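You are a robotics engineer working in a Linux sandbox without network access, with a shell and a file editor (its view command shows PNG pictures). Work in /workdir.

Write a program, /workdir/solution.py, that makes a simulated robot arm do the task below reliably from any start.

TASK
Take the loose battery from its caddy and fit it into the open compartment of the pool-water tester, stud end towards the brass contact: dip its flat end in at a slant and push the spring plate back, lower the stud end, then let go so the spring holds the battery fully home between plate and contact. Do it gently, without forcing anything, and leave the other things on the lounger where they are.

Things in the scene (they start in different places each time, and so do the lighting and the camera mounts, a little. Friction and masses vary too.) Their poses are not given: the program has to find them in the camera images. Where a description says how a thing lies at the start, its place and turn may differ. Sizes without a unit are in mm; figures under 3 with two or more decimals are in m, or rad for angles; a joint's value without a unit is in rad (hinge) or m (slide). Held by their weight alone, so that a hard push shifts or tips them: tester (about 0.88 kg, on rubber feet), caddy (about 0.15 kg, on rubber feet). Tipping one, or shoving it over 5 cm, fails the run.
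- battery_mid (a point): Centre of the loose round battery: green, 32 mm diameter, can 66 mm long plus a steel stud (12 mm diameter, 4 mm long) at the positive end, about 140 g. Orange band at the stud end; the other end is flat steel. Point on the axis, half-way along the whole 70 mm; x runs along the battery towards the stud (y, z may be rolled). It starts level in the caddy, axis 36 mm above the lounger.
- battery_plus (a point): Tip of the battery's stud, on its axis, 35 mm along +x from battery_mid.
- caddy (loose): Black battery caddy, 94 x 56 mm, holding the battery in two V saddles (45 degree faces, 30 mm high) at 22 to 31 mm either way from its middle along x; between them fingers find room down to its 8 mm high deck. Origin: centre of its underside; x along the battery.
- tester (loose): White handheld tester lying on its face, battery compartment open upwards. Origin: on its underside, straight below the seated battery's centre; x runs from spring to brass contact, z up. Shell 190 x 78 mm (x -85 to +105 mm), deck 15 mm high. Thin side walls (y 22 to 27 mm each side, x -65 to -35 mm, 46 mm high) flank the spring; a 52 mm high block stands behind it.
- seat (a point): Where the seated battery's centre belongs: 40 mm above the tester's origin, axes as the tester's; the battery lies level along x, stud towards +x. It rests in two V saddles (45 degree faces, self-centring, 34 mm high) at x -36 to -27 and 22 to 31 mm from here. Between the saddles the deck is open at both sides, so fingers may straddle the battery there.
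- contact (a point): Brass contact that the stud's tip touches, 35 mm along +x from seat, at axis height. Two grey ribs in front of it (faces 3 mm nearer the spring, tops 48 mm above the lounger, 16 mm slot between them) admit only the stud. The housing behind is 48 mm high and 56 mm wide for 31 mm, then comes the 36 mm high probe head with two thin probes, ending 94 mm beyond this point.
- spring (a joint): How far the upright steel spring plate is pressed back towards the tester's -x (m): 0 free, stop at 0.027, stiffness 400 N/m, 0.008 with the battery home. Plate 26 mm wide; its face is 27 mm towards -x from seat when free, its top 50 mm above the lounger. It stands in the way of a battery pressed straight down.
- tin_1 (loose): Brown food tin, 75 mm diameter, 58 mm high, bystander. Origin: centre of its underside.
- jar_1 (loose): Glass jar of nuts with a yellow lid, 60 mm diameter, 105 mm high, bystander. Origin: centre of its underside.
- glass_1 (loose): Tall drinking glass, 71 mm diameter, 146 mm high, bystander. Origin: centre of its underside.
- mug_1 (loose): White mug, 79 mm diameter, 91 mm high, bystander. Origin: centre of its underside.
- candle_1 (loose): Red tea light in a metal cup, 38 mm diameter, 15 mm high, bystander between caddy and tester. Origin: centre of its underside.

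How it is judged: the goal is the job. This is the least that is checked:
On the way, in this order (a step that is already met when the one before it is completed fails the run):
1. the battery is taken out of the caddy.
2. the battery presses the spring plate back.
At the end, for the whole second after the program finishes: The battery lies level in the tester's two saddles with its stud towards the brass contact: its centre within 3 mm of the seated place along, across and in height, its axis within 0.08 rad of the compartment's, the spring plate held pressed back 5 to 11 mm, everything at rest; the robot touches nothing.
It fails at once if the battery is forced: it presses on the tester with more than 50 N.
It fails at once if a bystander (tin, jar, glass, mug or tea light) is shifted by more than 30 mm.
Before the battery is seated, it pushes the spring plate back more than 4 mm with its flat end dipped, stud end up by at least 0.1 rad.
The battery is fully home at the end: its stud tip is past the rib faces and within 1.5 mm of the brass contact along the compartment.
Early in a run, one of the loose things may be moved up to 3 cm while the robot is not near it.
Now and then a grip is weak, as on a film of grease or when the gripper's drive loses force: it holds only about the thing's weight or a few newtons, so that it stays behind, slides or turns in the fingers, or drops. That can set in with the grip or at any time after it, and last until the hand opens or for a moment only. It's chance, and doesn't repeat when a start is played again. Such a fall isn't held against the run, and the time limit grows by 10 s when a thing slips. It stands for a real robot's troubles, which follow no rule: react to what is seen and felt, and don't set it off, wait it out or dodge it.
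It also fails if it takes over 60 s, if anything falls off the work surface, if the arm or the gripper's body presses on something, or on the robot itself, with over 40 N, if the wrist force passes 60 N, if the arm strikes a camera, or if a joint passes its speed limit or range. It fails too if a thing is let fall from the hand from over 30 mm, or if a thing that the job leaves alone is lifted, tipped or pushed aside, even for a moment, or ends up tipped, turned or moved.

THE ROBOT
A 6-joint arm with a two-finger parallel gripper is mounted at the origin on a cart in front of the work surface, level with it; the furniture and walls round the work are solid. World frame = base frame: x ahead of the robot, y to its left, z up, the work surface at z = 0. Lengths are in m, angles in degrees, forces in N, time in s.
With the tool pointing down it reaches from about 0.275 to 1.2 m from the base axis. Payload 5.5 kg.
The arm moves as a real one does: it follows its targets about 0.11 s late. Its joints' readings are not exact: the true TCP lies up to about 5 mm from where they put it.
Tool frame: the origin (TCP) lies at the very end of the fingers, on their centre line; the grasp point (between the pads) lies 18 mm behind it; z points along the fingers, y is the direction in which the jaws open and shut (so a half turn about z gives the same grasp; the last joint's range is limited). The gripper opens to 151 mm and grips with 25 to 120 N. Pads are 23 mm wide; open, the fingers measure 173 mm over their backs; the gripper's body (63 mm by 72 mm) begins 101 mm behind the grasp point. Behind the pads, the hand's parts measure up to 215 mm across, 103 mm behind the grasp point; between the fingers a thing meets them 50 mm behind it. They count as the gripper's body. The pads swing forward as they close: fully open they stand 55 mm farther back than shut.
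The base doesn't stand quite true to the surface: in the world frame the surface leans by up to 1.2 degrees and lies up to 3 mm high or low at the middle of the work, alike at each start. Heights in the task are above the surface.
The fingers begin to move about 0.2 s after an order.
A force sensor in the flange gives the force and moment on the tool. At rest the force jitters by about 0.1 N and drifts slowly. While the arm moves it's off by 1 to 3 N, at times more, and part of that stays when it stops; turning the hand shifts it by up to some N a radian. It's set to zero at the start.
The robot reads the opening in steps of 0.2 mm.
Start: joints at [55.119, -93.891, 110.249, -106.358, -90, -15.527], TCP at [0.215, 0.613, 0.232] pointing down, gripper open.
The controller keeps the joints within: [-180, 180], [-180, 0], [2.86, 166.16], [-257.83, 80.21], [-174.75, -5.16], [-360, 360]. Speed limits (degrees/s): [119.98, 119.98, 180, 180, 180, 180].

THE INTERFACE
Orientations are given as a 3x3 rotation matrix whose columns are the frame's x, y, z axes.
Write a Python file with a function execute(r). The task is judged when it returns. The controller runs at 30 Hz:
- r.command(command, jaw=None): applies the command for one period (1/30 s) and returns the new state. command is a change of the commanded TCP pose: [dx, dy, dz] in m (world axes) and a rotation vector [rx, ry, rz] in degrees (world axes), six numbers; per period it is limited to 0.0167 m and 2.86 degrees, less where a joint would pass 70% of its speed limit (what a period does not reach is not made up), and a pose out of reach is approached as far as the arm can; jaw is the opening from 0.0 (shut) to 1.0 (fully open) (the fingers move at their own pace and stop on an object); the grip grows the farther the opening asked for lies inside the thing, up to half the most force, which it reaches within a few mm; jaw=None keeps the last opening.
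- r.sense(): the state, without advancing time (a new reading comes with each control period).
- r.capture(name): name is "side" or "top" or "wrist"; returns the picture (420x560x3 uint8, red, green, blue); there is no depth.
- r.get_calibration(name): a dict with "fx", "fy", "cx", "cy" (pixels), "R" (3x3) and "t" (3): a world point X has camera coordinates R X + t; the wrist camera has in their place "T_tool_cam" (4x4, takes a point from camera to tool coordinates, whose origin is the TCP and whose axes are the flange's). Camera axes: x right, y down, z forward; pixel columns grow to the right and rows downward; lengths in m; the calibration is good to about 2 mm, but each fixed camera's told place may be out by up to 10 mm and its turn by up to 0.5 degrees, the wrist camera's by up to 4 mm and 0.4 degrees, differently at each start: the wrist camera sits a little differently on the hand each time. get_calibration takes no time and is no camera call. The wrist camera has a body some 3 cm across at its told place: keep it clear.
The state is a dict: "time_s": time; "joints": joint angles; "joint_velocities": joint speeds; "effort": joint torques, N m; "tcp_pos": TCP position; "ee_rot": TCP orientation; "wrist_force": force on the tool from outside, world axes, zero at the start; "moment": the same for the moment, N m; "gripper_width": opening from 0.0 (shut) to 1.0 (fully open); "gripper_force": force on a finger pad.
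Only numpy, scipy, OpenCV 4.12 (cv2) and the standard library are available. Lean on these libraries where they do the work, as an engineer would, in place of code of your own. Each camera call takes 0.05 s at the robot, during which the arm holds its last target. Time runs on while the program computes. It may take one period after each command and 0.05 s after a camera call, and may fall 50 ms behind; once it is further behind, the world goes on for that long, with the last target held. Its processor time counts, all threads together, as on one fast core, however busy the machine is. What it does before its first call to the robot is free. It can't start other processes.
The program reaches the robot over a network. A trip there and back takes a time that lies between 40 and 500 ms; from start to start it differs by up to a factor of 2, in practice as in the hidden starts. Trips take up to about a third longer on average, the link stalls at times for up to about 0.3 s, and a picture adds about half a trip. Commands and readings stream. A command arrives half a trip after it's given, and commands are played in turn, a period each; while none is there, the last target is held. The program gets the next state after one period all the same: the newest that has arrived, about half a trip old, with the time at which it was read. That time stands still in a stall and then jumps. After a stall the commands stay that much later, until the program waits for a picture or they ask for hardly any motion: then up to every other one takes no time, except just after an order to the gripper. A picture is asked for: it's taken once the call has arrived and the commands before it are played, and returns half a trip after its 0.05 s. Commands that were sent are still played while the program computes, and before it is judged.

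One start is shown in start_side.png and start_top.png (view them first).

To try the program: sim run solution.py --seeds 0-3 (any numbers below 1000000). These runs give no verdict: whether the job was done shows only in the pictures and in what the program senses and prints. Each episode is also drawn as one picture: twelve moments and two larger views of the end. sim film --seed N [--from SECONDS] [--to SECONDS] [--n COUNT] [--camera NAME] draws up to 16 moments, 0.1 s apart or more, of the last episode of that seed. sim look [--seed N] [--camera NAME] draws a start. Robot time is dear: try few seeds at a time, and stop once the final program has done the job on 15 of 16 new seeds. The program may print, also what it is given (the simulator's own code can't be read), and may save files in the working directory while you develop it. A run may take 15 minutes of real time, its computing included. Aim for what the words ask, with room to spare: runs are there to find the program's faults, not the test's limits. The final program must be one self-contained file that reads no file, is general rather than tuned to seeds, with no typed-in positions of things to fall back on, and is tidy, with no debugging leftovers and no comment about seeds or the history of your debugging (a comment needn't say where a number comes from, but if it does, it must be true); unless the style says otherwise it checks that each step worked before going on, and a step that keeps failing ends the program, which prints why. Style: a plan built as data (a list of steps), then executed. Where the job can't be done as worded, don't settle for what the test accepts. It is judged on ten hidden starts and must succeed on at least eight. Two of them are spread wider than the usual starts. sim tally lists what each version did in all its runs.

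```bash
cd /workdir; ls -la; sim --help; nproc
```

View /workdir/start_side.png

View /workdir/start_top.png

```text
total 604
drwxr-xr-x  3 agent agent   4096 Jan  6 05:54 .
drwxr-xr-x 23 root  root    4096 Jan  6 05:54 ..
drwxr-xr-x  2 agent agent   4096 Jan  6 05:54 pics
-rw-r--r--  1 agent agent 352983 Jan  1  1970 start_side.png
-rw-r--r--  1 agent agent 249238 Jan  1  1970 start_top.png
usage: sim [-h] {run,look,film,tally} ...

positional arguments:
  {run,look,film,tally}

options:
  -h, --help            show this help message and exit
4
```

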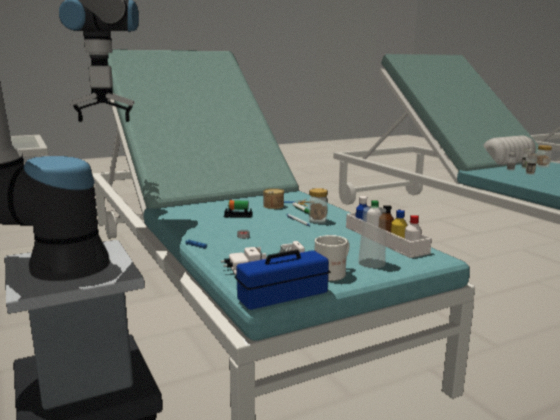

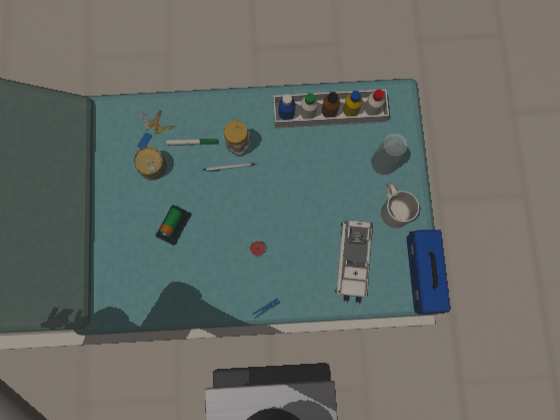

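```bash
cd /workdir; for c in run look film tally; do sim $c --help; done; for s in 0 1 2 3 4 5; do sim look --seed $s --camera top; done; sim look --seed 0 --camera wrist; ls pics; python3 -c "import numpy,scipy,cv2,sys;print(sys.version,scipy.__version__)"; python3 -c "import matplotlib"
```

```text
usage: sim run [-h] [--seeds SEEDS] [--film] program

positional arguments:
  program

options:
  -h, --help     show this help message and exit
  --seeds SEEDS
  --film
usage: sim look [-h] [--seed SEED] [--camera CAMERA]

options:
  -h, --help       show this help message and exit
  --seed SEED
  --camera CAMERA
usage: sim film [-h] [--seed SEED] [--from START] [--to STOP] [--n N]
                [--camera CAMERA]

options:
  -h, --help       show this help message and exit
  --seed SEED
  --from START
  --to STOP
  --n N
  --camera CAMERA
usage: sim tally [-h] [program]

positional arguments:
  program

options:
  -h, --help  show this help message and exit
picture: /workdir/pics/look_1.png
picture: /workdir/pics/look_2.png
picture: /workdir/pics/look_3.png
picture: /workdir/pics/look_4.png
picture: /workdir/pics/look_5.png
picture: /workdir/pics/look_6.png
picture: /workdir/pics/look_7.png
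look_1.png
look_2.png
look_3.png
look_4.png
look_5.png
look_6.png
look_7.png
3.13.15 (main, Aug  5 2026, 12:25:43) [GCC 15.3.0] 1.16.1
Traceback (most recent call last):
  File "<string>", line 1, in <module>
    import matplotlib
ModuleNotFoundError: No module named 'matplotlib'
```

```bash
cd /workdir; python3 -c "
import cv2,numpy as np
I=[cv2.imread(f'pics/look_{i}.png') for i in range(1,8)]
print([i.shape for i in I])
cv2.imwrite('m.png',np.vstack([np.hstack(I[:3]),np.hstack(I[3:6])]))"
```

View /workdir/m.png

View /workdir/pics/look_7.png

```text
[(420, 560, 3), (420, 560, 3), (420, 560, 3), (420, 560, 3), (420, 560, 3), (420, 560, 3), (420, 560, 3)]
```

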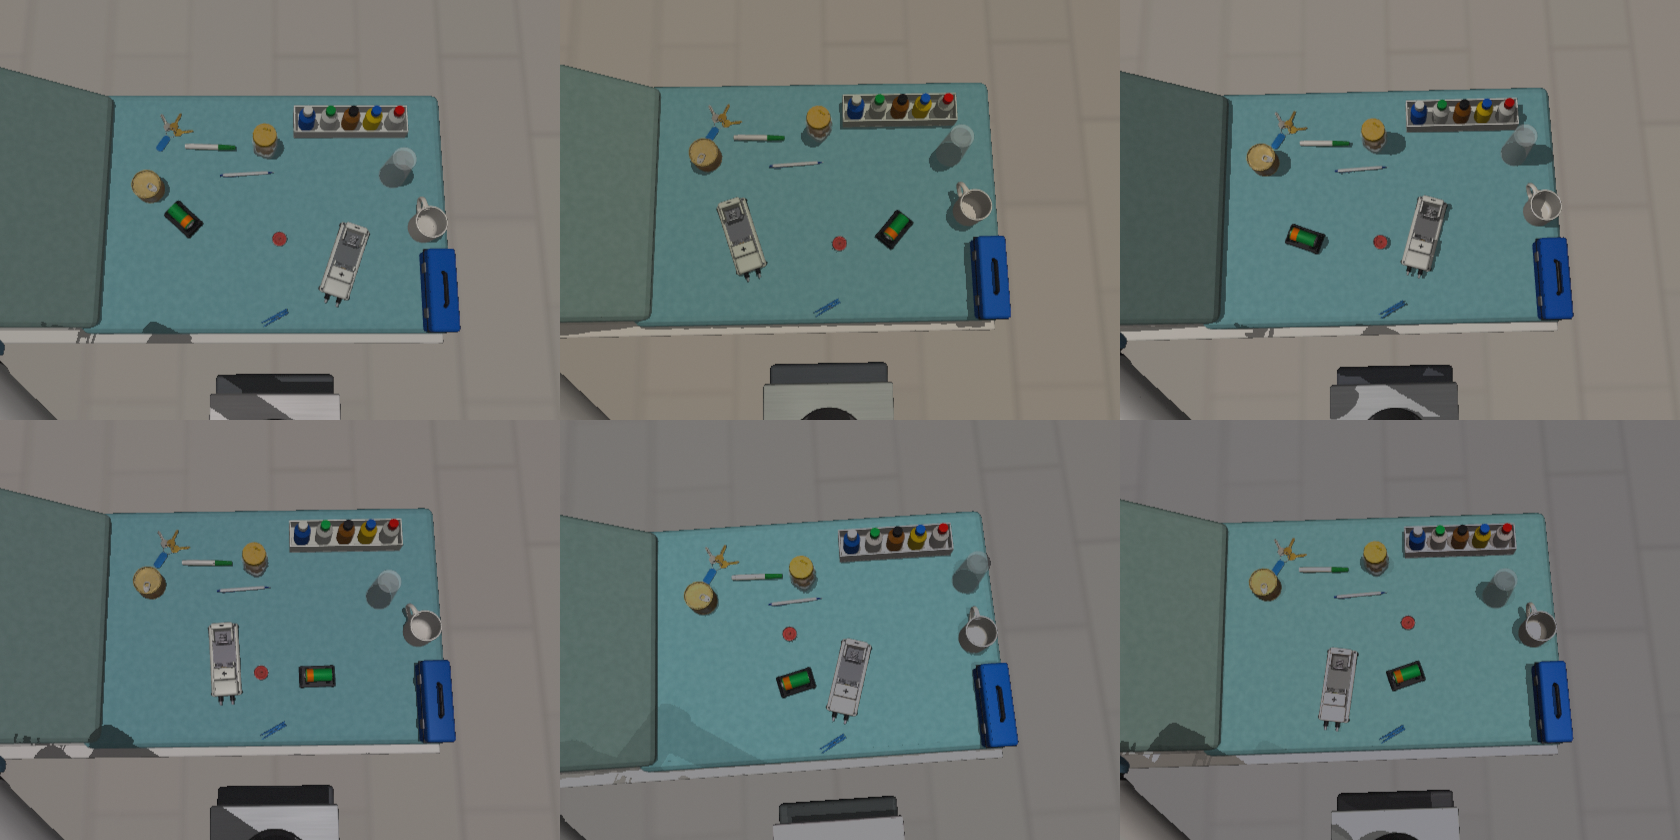

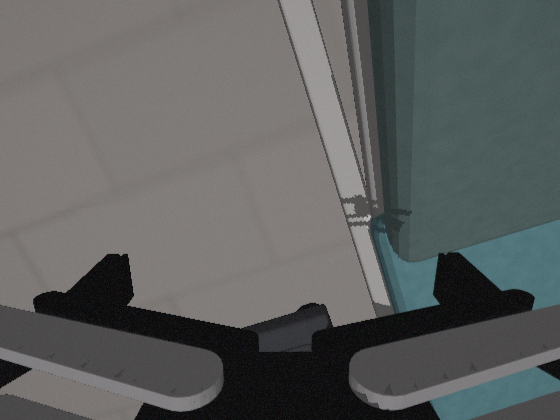

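```bash
cd /workdir; mkdir -p d; cat > e0.py <<'E'
import numpy as np, cv2, pickle
def execute(r):
    np.set_printoptions(precision=4,suppress=True)
    s=r.sense(); print(s)
    for n in ('top','side','wrist'): print(n,r.get_calibration(n))
    t=r.capture('top'); print(r.sense()['time_s'])
    pickle.dump((t,r.get_calibration('top')),open('d/top0.pkl','wb'))
    for i in range(40):
        s=r.command([0,0,0.002,0,0,0],0.35); print(round(s['time_s'],3),s['tcp_pos'],s['gripper_width'],s['wrist_force'])
E
sim run e0.py --seeds 0
```

```text
seed 0: ran (2.96 s)
  peaks (forces smoothed over 0.04 s; joint_speed as a share of its limit): {'wrist_N': 0.87, 'joint_speed': 0.04}
  printed:
    {'time_s': 0.0, 'joints': array([  55.1183,  -93.8907,  110.2489, -106.3581,  -90.0001,  -15.5277]), 'joint_velocities': array([ 0.0927, -0.0685, -0.1631, -0.0882, -0.1669,  0.0063]), 'effort': array([  0.2674, -40.3491, -47.1726,  -4.5284,   0.03  ,   0.0062]), 'tcp_pos': array([0.2154, 0.6133, 0.232 ]), 'ee_rot': array([[ 0.3314,  0.9435,  0.    ],
           [ 0.9435, -0.3314, -0.    ],
           [-0.    ,  0.    , -1.    ]]), 'wrist_force': array([0., 0., 0.]), 'moment': array([-0.0001, -0.0009,  0.0005]), 'gripper_force': 0.0, 'gripper_width': 0.9994827586206897}
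    top {'fx': 538.4702095429636, 'fy': 538.4702095429636, 'cx': 275.3871491184148, 'cy': 216.12108199300627, 'R': array([[-0.0071, -1.    ,  0.0047],
           [-0.9778,  0.006 , -0.2094],
           [ 0.2094, -0.0061, -0.9778]]), 't': array([0.0014, 0.588 , 1.2878])}
    side {'fx': 519.3670117327317, 'fy': 519.3670117327317, 'cx': 280.48861168336407, 'cy': 215.76206416196484, 'R': array([[ 0.8777, -0.4788, -0.019 ],
           [-0.1528, -0.2421, -0.9581],
           [ 0.4541,  0.8439, -0.2857]]), 't': array([-0.5122,  0.134 ,  1.3274])}
    wrist {'fx': 374.28705483022634, 'fy': 374.28705483022634, 'cx': 282.5576228501073, 'cy': 214.2312038951901, 'T_tool_cam': array([[ 0.001 , -0.9498, -0.3129,  0.0853],
           [ 1.    ,  0.0011, -0.    ,  0.    ],
           [ 0.0004, -0.3129,  0.9498, -0.224 ],
           [ 0.    ,  0.    ,  0.    ,  1.    ]])}
    0.1667
    0.192 [0.2154 0.6133 0.232 ] 0.9994827586206897 [0.0883 0.0444 0.0111]
    0.225 [0.2154 0.6133 0.232 ] 0.9994827586206897 [ 0.1871  0.0363 -0.1466]
    0.258 [0.2154 0.6133 0.232 ] 0.9994827586206897 [-0.0278  0.12    0.0127]
    0.267 [0.2154 0.6133 0.232 ] 0.9994827586206897 [-0.0105 -0.1123 -0.0591]
    0.342 [0.2154 0.6133 0.2321] 0.9994827586206897 [-0.1038  0.1962 -0.5204]
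    0.358 [0.2154 0.6132 0.2322] 0.9994827586206897 [-0.0932  0.0762 -1.0023]
    0.408 [0.2153 0.6131 0.2335] 0.9994827586206897 [-0.5153 -0.2796 -0.0975]
    0.442 [0.2154 0.6132 0.2347] 0.9994827586206897 [-0.1423 -0.0798 -0.0241]
    0.475 [0.2154 0.6132 0.2359] 0.9994827586206897 [ 0.1686 -0.1228 -1.2945]
    0.492 [0.2154 0.6132 0.2366] 0.9994827586206897 [-0.0218  0.3154 -0.9043]
    0.525 [0.2154 0.6132 0.2382] 0.981896551724138 [-0.1838  0.0801 -1.3997]
    0.55 [0.2154 0.6132 0.2395] 0.9643103448275863 [-0.2123  0.153  -1.1601]
    0.608 [0.2154 0.6132 0.2429] 0.920344827586207 [-0.3207  0.1596 -0.2585]
    0.642 [0.2154 0.6133 0.2449] 0.8910344827586208 [-0.2094  0.6433 -0.0048]
    0.675 [0.2154 0.6133 0.2469] 0.858793103448276 [-0.843  0.378 -0.219]
    0.7 [0.2154 0.6133 0.2484] 0.8324137931034483 [-0.6866  0.0595 -0.3988]
    0.717 [0.2154 0.6133 0.2494] 0.8148275862068965 [-0.4621 -0.0505 -0.58  ]
    0.758 [0.2154 0.6133 0.2519] 0.7679310344827587 [-0.9819 -0.404   0.0054]
    0.8 [0.2154 0.6133 0.2544] 0.7166379310344828 [-0.4098  0.3497 -0.5125]
    0.825 [0.2154 0.6133 0.2559] 0.684396551724138 [-0.5037 -0.0697 -0.2143]
    0.858 [0.2154 0.6133 0.2579] 0.6404310344827586 [ 0.2934 -0.8229 -0.3293]
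    0.908 [0.2154 0.6133 0.2609] 0.5715517241379311 [-0.0972 -0.1517 -1.2148]
    0.925 [0.2154 0.6133 0.2619] 0.5525000000000001 [-0.033  -0.0799 -1.2306]
    0.958 [0.2154 0.6133 0.2639] 0.5158620689655172 [-0.4908 -0.1814 -0.689 ]
    0.992 [0.2154 0.6133 0.2659] 0.4806896551724138 [ 0.1145  0.438  -0.8409]
    1.033 [0.2154 0.6133 0.2684] 0.43672413793103454 [ 0.1333  0.5016 -0.0352]
    1.075 [0.2154 0.6133 0.2709] 0.3927586206896552 [-0.2667  0.4935 -0.434 ]
    1.108 [0.2154 0.6133 0.2729] 0.35905172413793107 [ 0.0671  0.3297 -0.7773]
    1.133 [0.2154 0.6133 0.2744] 0.3517241379310345 [ 0.216   0.5231 -0.6067]
    1.158 [0.2154 0.6133 0.2759] 0.3502586206896552 [ 0.0726  0.0137 -0.3726]
    1.2 [0.2154 0.6133 0.2784] 0.3502586206896552 [ 0.4833  0.6906 -0.6527]
    1.242 [0.2154 0.6133 0.2809] 0.3502586206896552 [-0.4868  0.357  -0.4445]
    1.267 [0.2154 0.6133 0.2824] 0.3502586206896552 [-0.1868  0.1981 -0.3297]
    1.3 [0.2154 0.6133 0.2844] 0.3502586206896552 [-0.7496 -0.0823 -0.3828]
    1.342 [0.2154 0.6133 0.2869] 0.3502586206896552 [-0.291   0.2021 -0.9962]
    1.35 [0.2154 0.6133 0.2874] 0.3502586206896552 [-0.2931  0.2292 -0.988 ]
    1.383 [0.2154 0.6133 0.2894] 0.3502586206896552 [ 0.1672  0.8277 -0.517 ]
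    1.442 [0.2154 0.6133 0.2929] 0.3502586206896552 [ 0.0132 -0.3664 -0.4649]
    1.458 [0.2154 0.6133 0.2939] 0.3502586206896552 [ 0.0458 -0.1403 -0.8228]
    1.5 [0.2154 0.6133 0.2964] 0.3502586206896552 [ 0.0114  0.6666 -0.4716]
seed 0 drawn, picture: /workdir/pics/film_1_0.png
1 run
```

```bash
cd /workdir; cat > e1.py <<'E'
import numpy as np, cv2, pickle
from scipy.spatial.transform import Rotation as Ro
def down(yaw,tilt=0): 
    return Ro.from_euler('z',yaw,degrees=True).as_matrix()@Ro.from_euler('y',-tilt,degrees=True).as_matrix()@np.diag([1,-1,-1.])
def execute(r):
    np.set_printoptions(precision=4,suppress=True)
    s=r.sense(); P=[s['tcp_pos'].copy(),s['ee_rot'].copy()]
    c=r.get_calibration('top')
    def bp(u,v,z):
        o=-c['R'].T@c['t']; d=c['R'].T@np.array([(u-c['cx'])/c['fx'],(v-c['cy'])/c['fy'],1]); return o+d*(z-o[2])/d[2]
    def go(p,R,jaw=None):
        dp=p-P[0]; rv=Ro.from_matrix(R@P[1].T).as_rotvec(degrees=True)
        n=int(max(8,np.linalg.norm(dp)/0.008*1.57,np.linalg.norm(rv)/2.6*1.57))
        w=np.diff((1-np.cos(np.linspace(0,np.pi,n+1)))/2)
        for k in w: r.command(np.r_[dp*k,rv*k],jaw)
        for k in range(12): s=r.command(np.zeros(6),jaw)
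        P[:]=p,R
        print(s['time_s'],s['tcp_pos']-p,Ro.from_matrix(R@s['ee_rot'].T).as_rotvec(degrees=True),s['joints'],s['wrist_force'],s['gripper_width'],s['gripper_force'])
    D=[]
    def snap():
        im=r.capture('wrist'); D.append((im,r.sense())); cv2.imwrite(f'd/w{len(D)}.png',im[...,::-1])
    B=bp(183,219,0.04); T=bp(347,254,0.04); print(B,T)
    go(np.array([.3,.45,.3]),P[1],0.45)
    by=-135;ty=162
    go(np.r_[T[:2],.16],down(ty)); snap()
    go(np.r_[T[:2],.09],down(ty)); snap()
    go(np.r_[T[:2],.09],down(ty,25)); snap()
    go(np.r_[T[:2],.09],down(ty,-30)); snap()
    go(np.r_[T[:2],.09],down(ty-90)); snap()
    go(np.r_[T[:2],.09],down(ty-180)); snap()
    go(np.r_[T[:2],.16],down(ty-180))
    go(np.r_[B[:2],.16],down(by)); snap()
    go(np.r_[B[:2],.08],down(by)); snap()
    go(np.r_[B[:2],.08],down(by),0.0);go(np.r_[B[:2],.08],down(by),0.0); snap()
    pickle.dump((D,r.get_calibration('wrist')),open('d/e1.pkl','wb'))
E
sim run e1.py --seeds 0; python3 -c "
import cv2,numpy as np
I=[cv2.imread(f'd/w{i}.png') for i in range(1,10)]
cv2.imwrite('m.png',np.vstack([np.hstack(I[i:i+3]) for i in (0,3,6)]))"
```

View /workdir/m.png

```text
seed 0: ran (23.89 s)
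  peaks (forces smoothed over 0.04 s; joint_speed as a share of its limit): {'wrist_N': 2.79, 'joint_speed': 0.51}
  printed:
    [0.5867 0.2325 0.04  ] [ 0.4943 -0.1819  0.04  ]
    1.6083 [0. 0. 0.] [-0.0024  0.0037  0.0056] [  37.5426 -106.565   113.4836  -96.9229  -90.0005  -33.0978] [-0.0939  0.4856 -0.1145] 0.4499137931034483 0.0
    6.4167 [-0.  0. -0.] [-0.0008 -0.0008  0.0029] [ -39.4905 -104.3307  126.4676 -112.1357  -89.9999 -201.4876] [-10.4477  -6.9168  -0.2056] 0.4499137931034483 0.0
    7.475 [-0.0001  0.0001 -0.0001] [-0.0105 -0.0128  0.0011] [ -39.4905 -100.564   131.5387 -120.9581  -90.0001 -201.4893] [-10.3863  -7.3584  -0.0682] 0.4499137931034483 0.0
    8.6 [ 0.0001 -0.     -0.0002] [-0.0007  0.0151 -0.0017] [ -34.155   -83.3218  113.6851  -96.2487  -96.7453 -194.7154] [-10.0661  -7.3701   3.7719] 0.4499137931034483 0.0
    10.3333 [-0.0001  0.     -0.0001] [-0.0095 -0.0193  0.011 ] [ -53.6813 -118.8427  154.4786 -150.7436  -73.0576 -211.8705] [-8.653  -7.8624 -4.4267] 0.4499137931034483 0.0
    12.825 [ 0. -0. -0.] [ 0.0017  0.0006 -0.0052] [ -39.4906 -100.566   131.5384 -120.9739  -90.0009 -111.4958] [-0.2018  0.5141 -0.1044] 0.4499137931034483 0.0
    15.2417 [ 0. -0.  0.] [ 0.0006  0.0003 -0.0146] [ -39.4901 -100.5673  131.5381 -120.9714  -90.0003  -21.5048] [  6.9004 -10.0004   0.0079] 0.4499137931034483 0.0
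    16.3333 [ 0.0001 -0.0001  0.0001] [ 0.0114  0.0131 -0.0001] [ -39.4897 -104.3349  126.467  -112.1495  -90.0005  -21.4898] [  6.9513 -10.1662  -0.0128] 0.4499137931034483 0.0
    19.475 [-0. -0. -0.] [-0.0006 -0.0014 -0.0325] [   5.61    -93.2285  117.341  -114.1112  -89.9993  140.5775] [ -7.0903 -16.0807  -0.3327] 0.4499137931034483 0.0
    20.6 [-0.0001 -0.     -0.0001] [ 0.0017 -0.0168  0.0013] [   5.6135  -89.0734  122.458  -123.3676  -90.0001  140.6149] [ -6.5536 -15.8759   0.1596] 0.4499137931034483 0.0
    21.4917 [0. 0. 0.] [-0.0004  0.0001  0.0007] [   5.6139  -89.0774  122.4568 -123.3795  -89.9996  140.6146] [ -6.8337 -15.6866   0.0829] 0.10698275862068968 0.0
    22.15 [-0.  0.  0.] [ 0.0003 -0.0004  0.0001] [   5.6146  -89.0773  122.4568 -123.3791  -90.0002  140.6146] [ -6.9612 -15.6046   0.0738] 0.0 0.0
seed 0 drawn, picture: /workdir/pics/film_2_0.png
1 run
```

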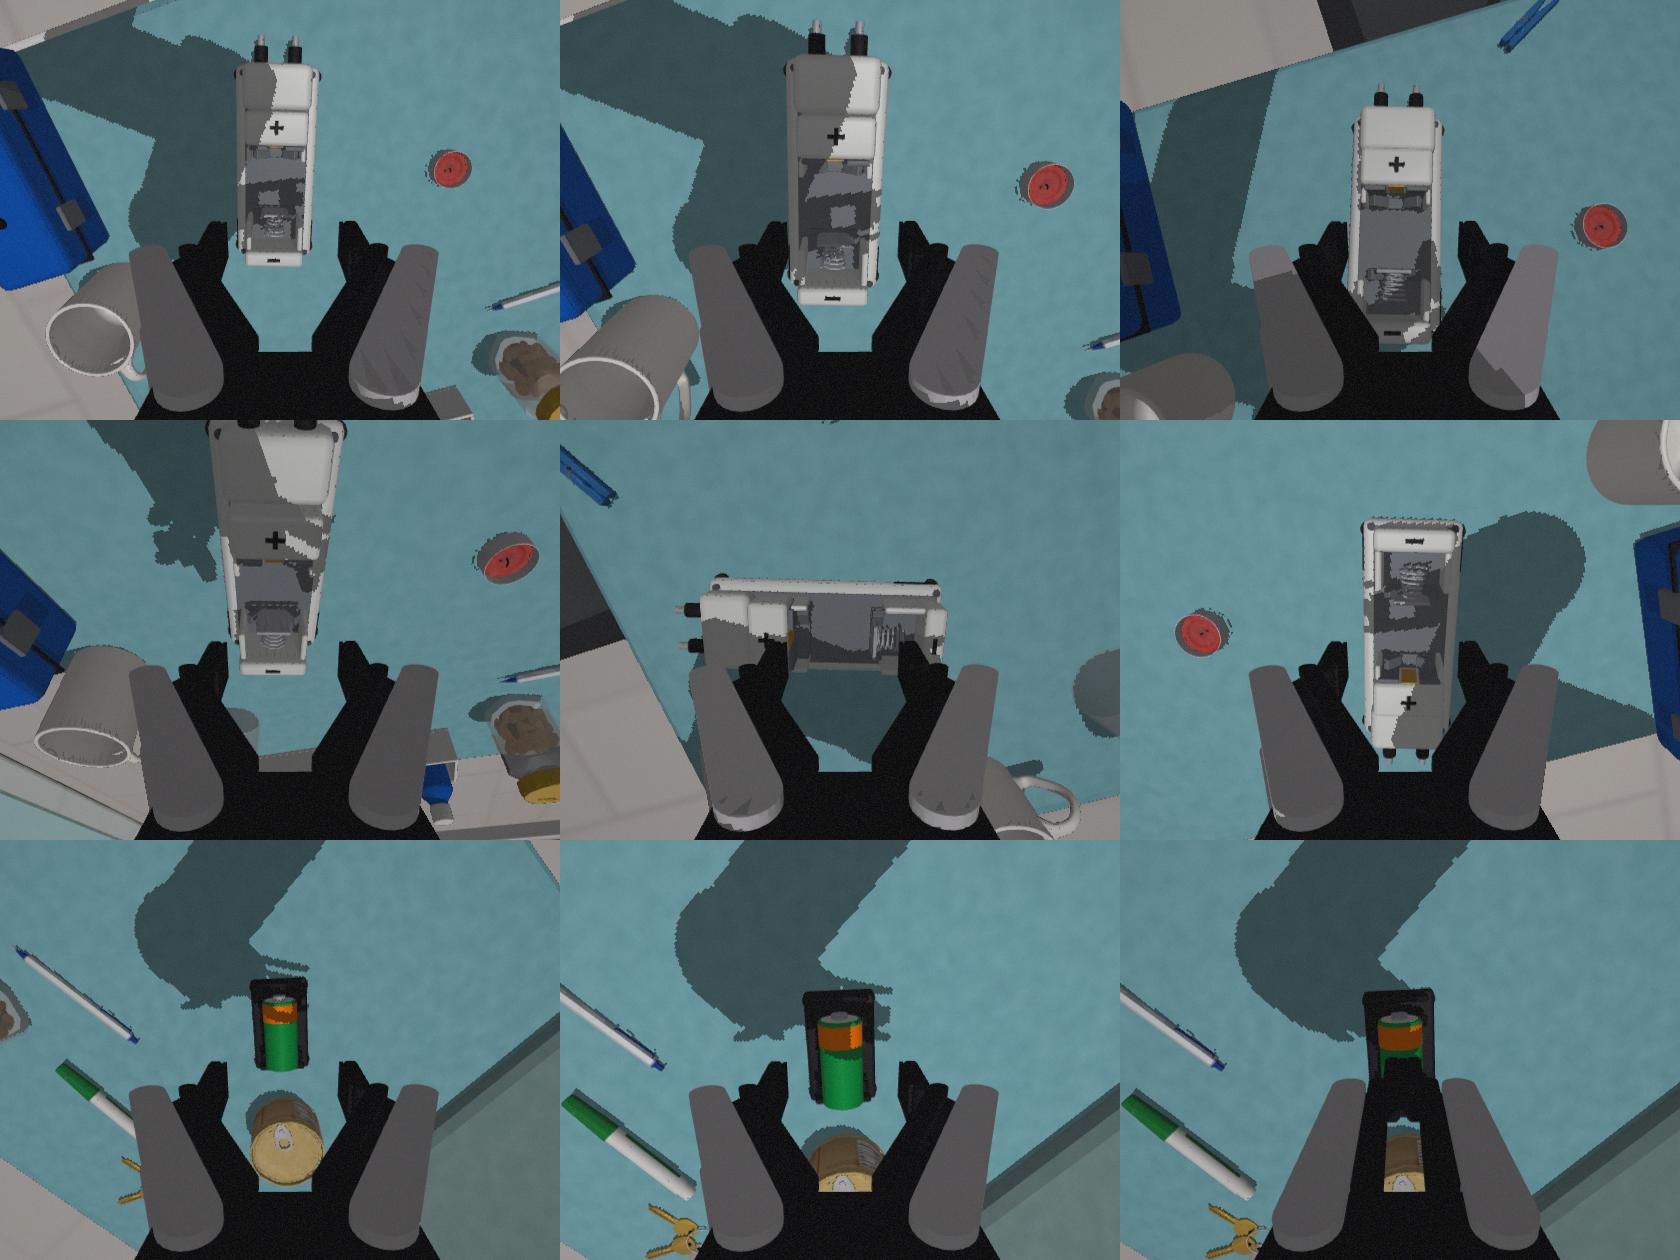

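```bash
cd /workdir; python3 -c "
import cv2,numpy as np
L=lambda i:cv2.imread(f'd/w{i}.png')
z=lambda a,k:cv2.resize(a,None,fx=k,fy=k,interpolation=cv2.INTER_CUBIC)
g=lambda a:(255*(a/255.)**0.7).astype('uint8')
cv2.imwrite('m.png',g(np.hstack([z(L(2)[10:350,210:345],4),z(L(3)[20:360,210:345],4),z(L(6)[50:390,220:355],4)])))
cv2.imwrite('m2.png',g(np.hstack([z(L(8)[130:300,200:370],5),z(L(5)[130:300,100:400],5)[:,:1500]])))"
```

View /workdir/m.png

View /workdir/m2.png

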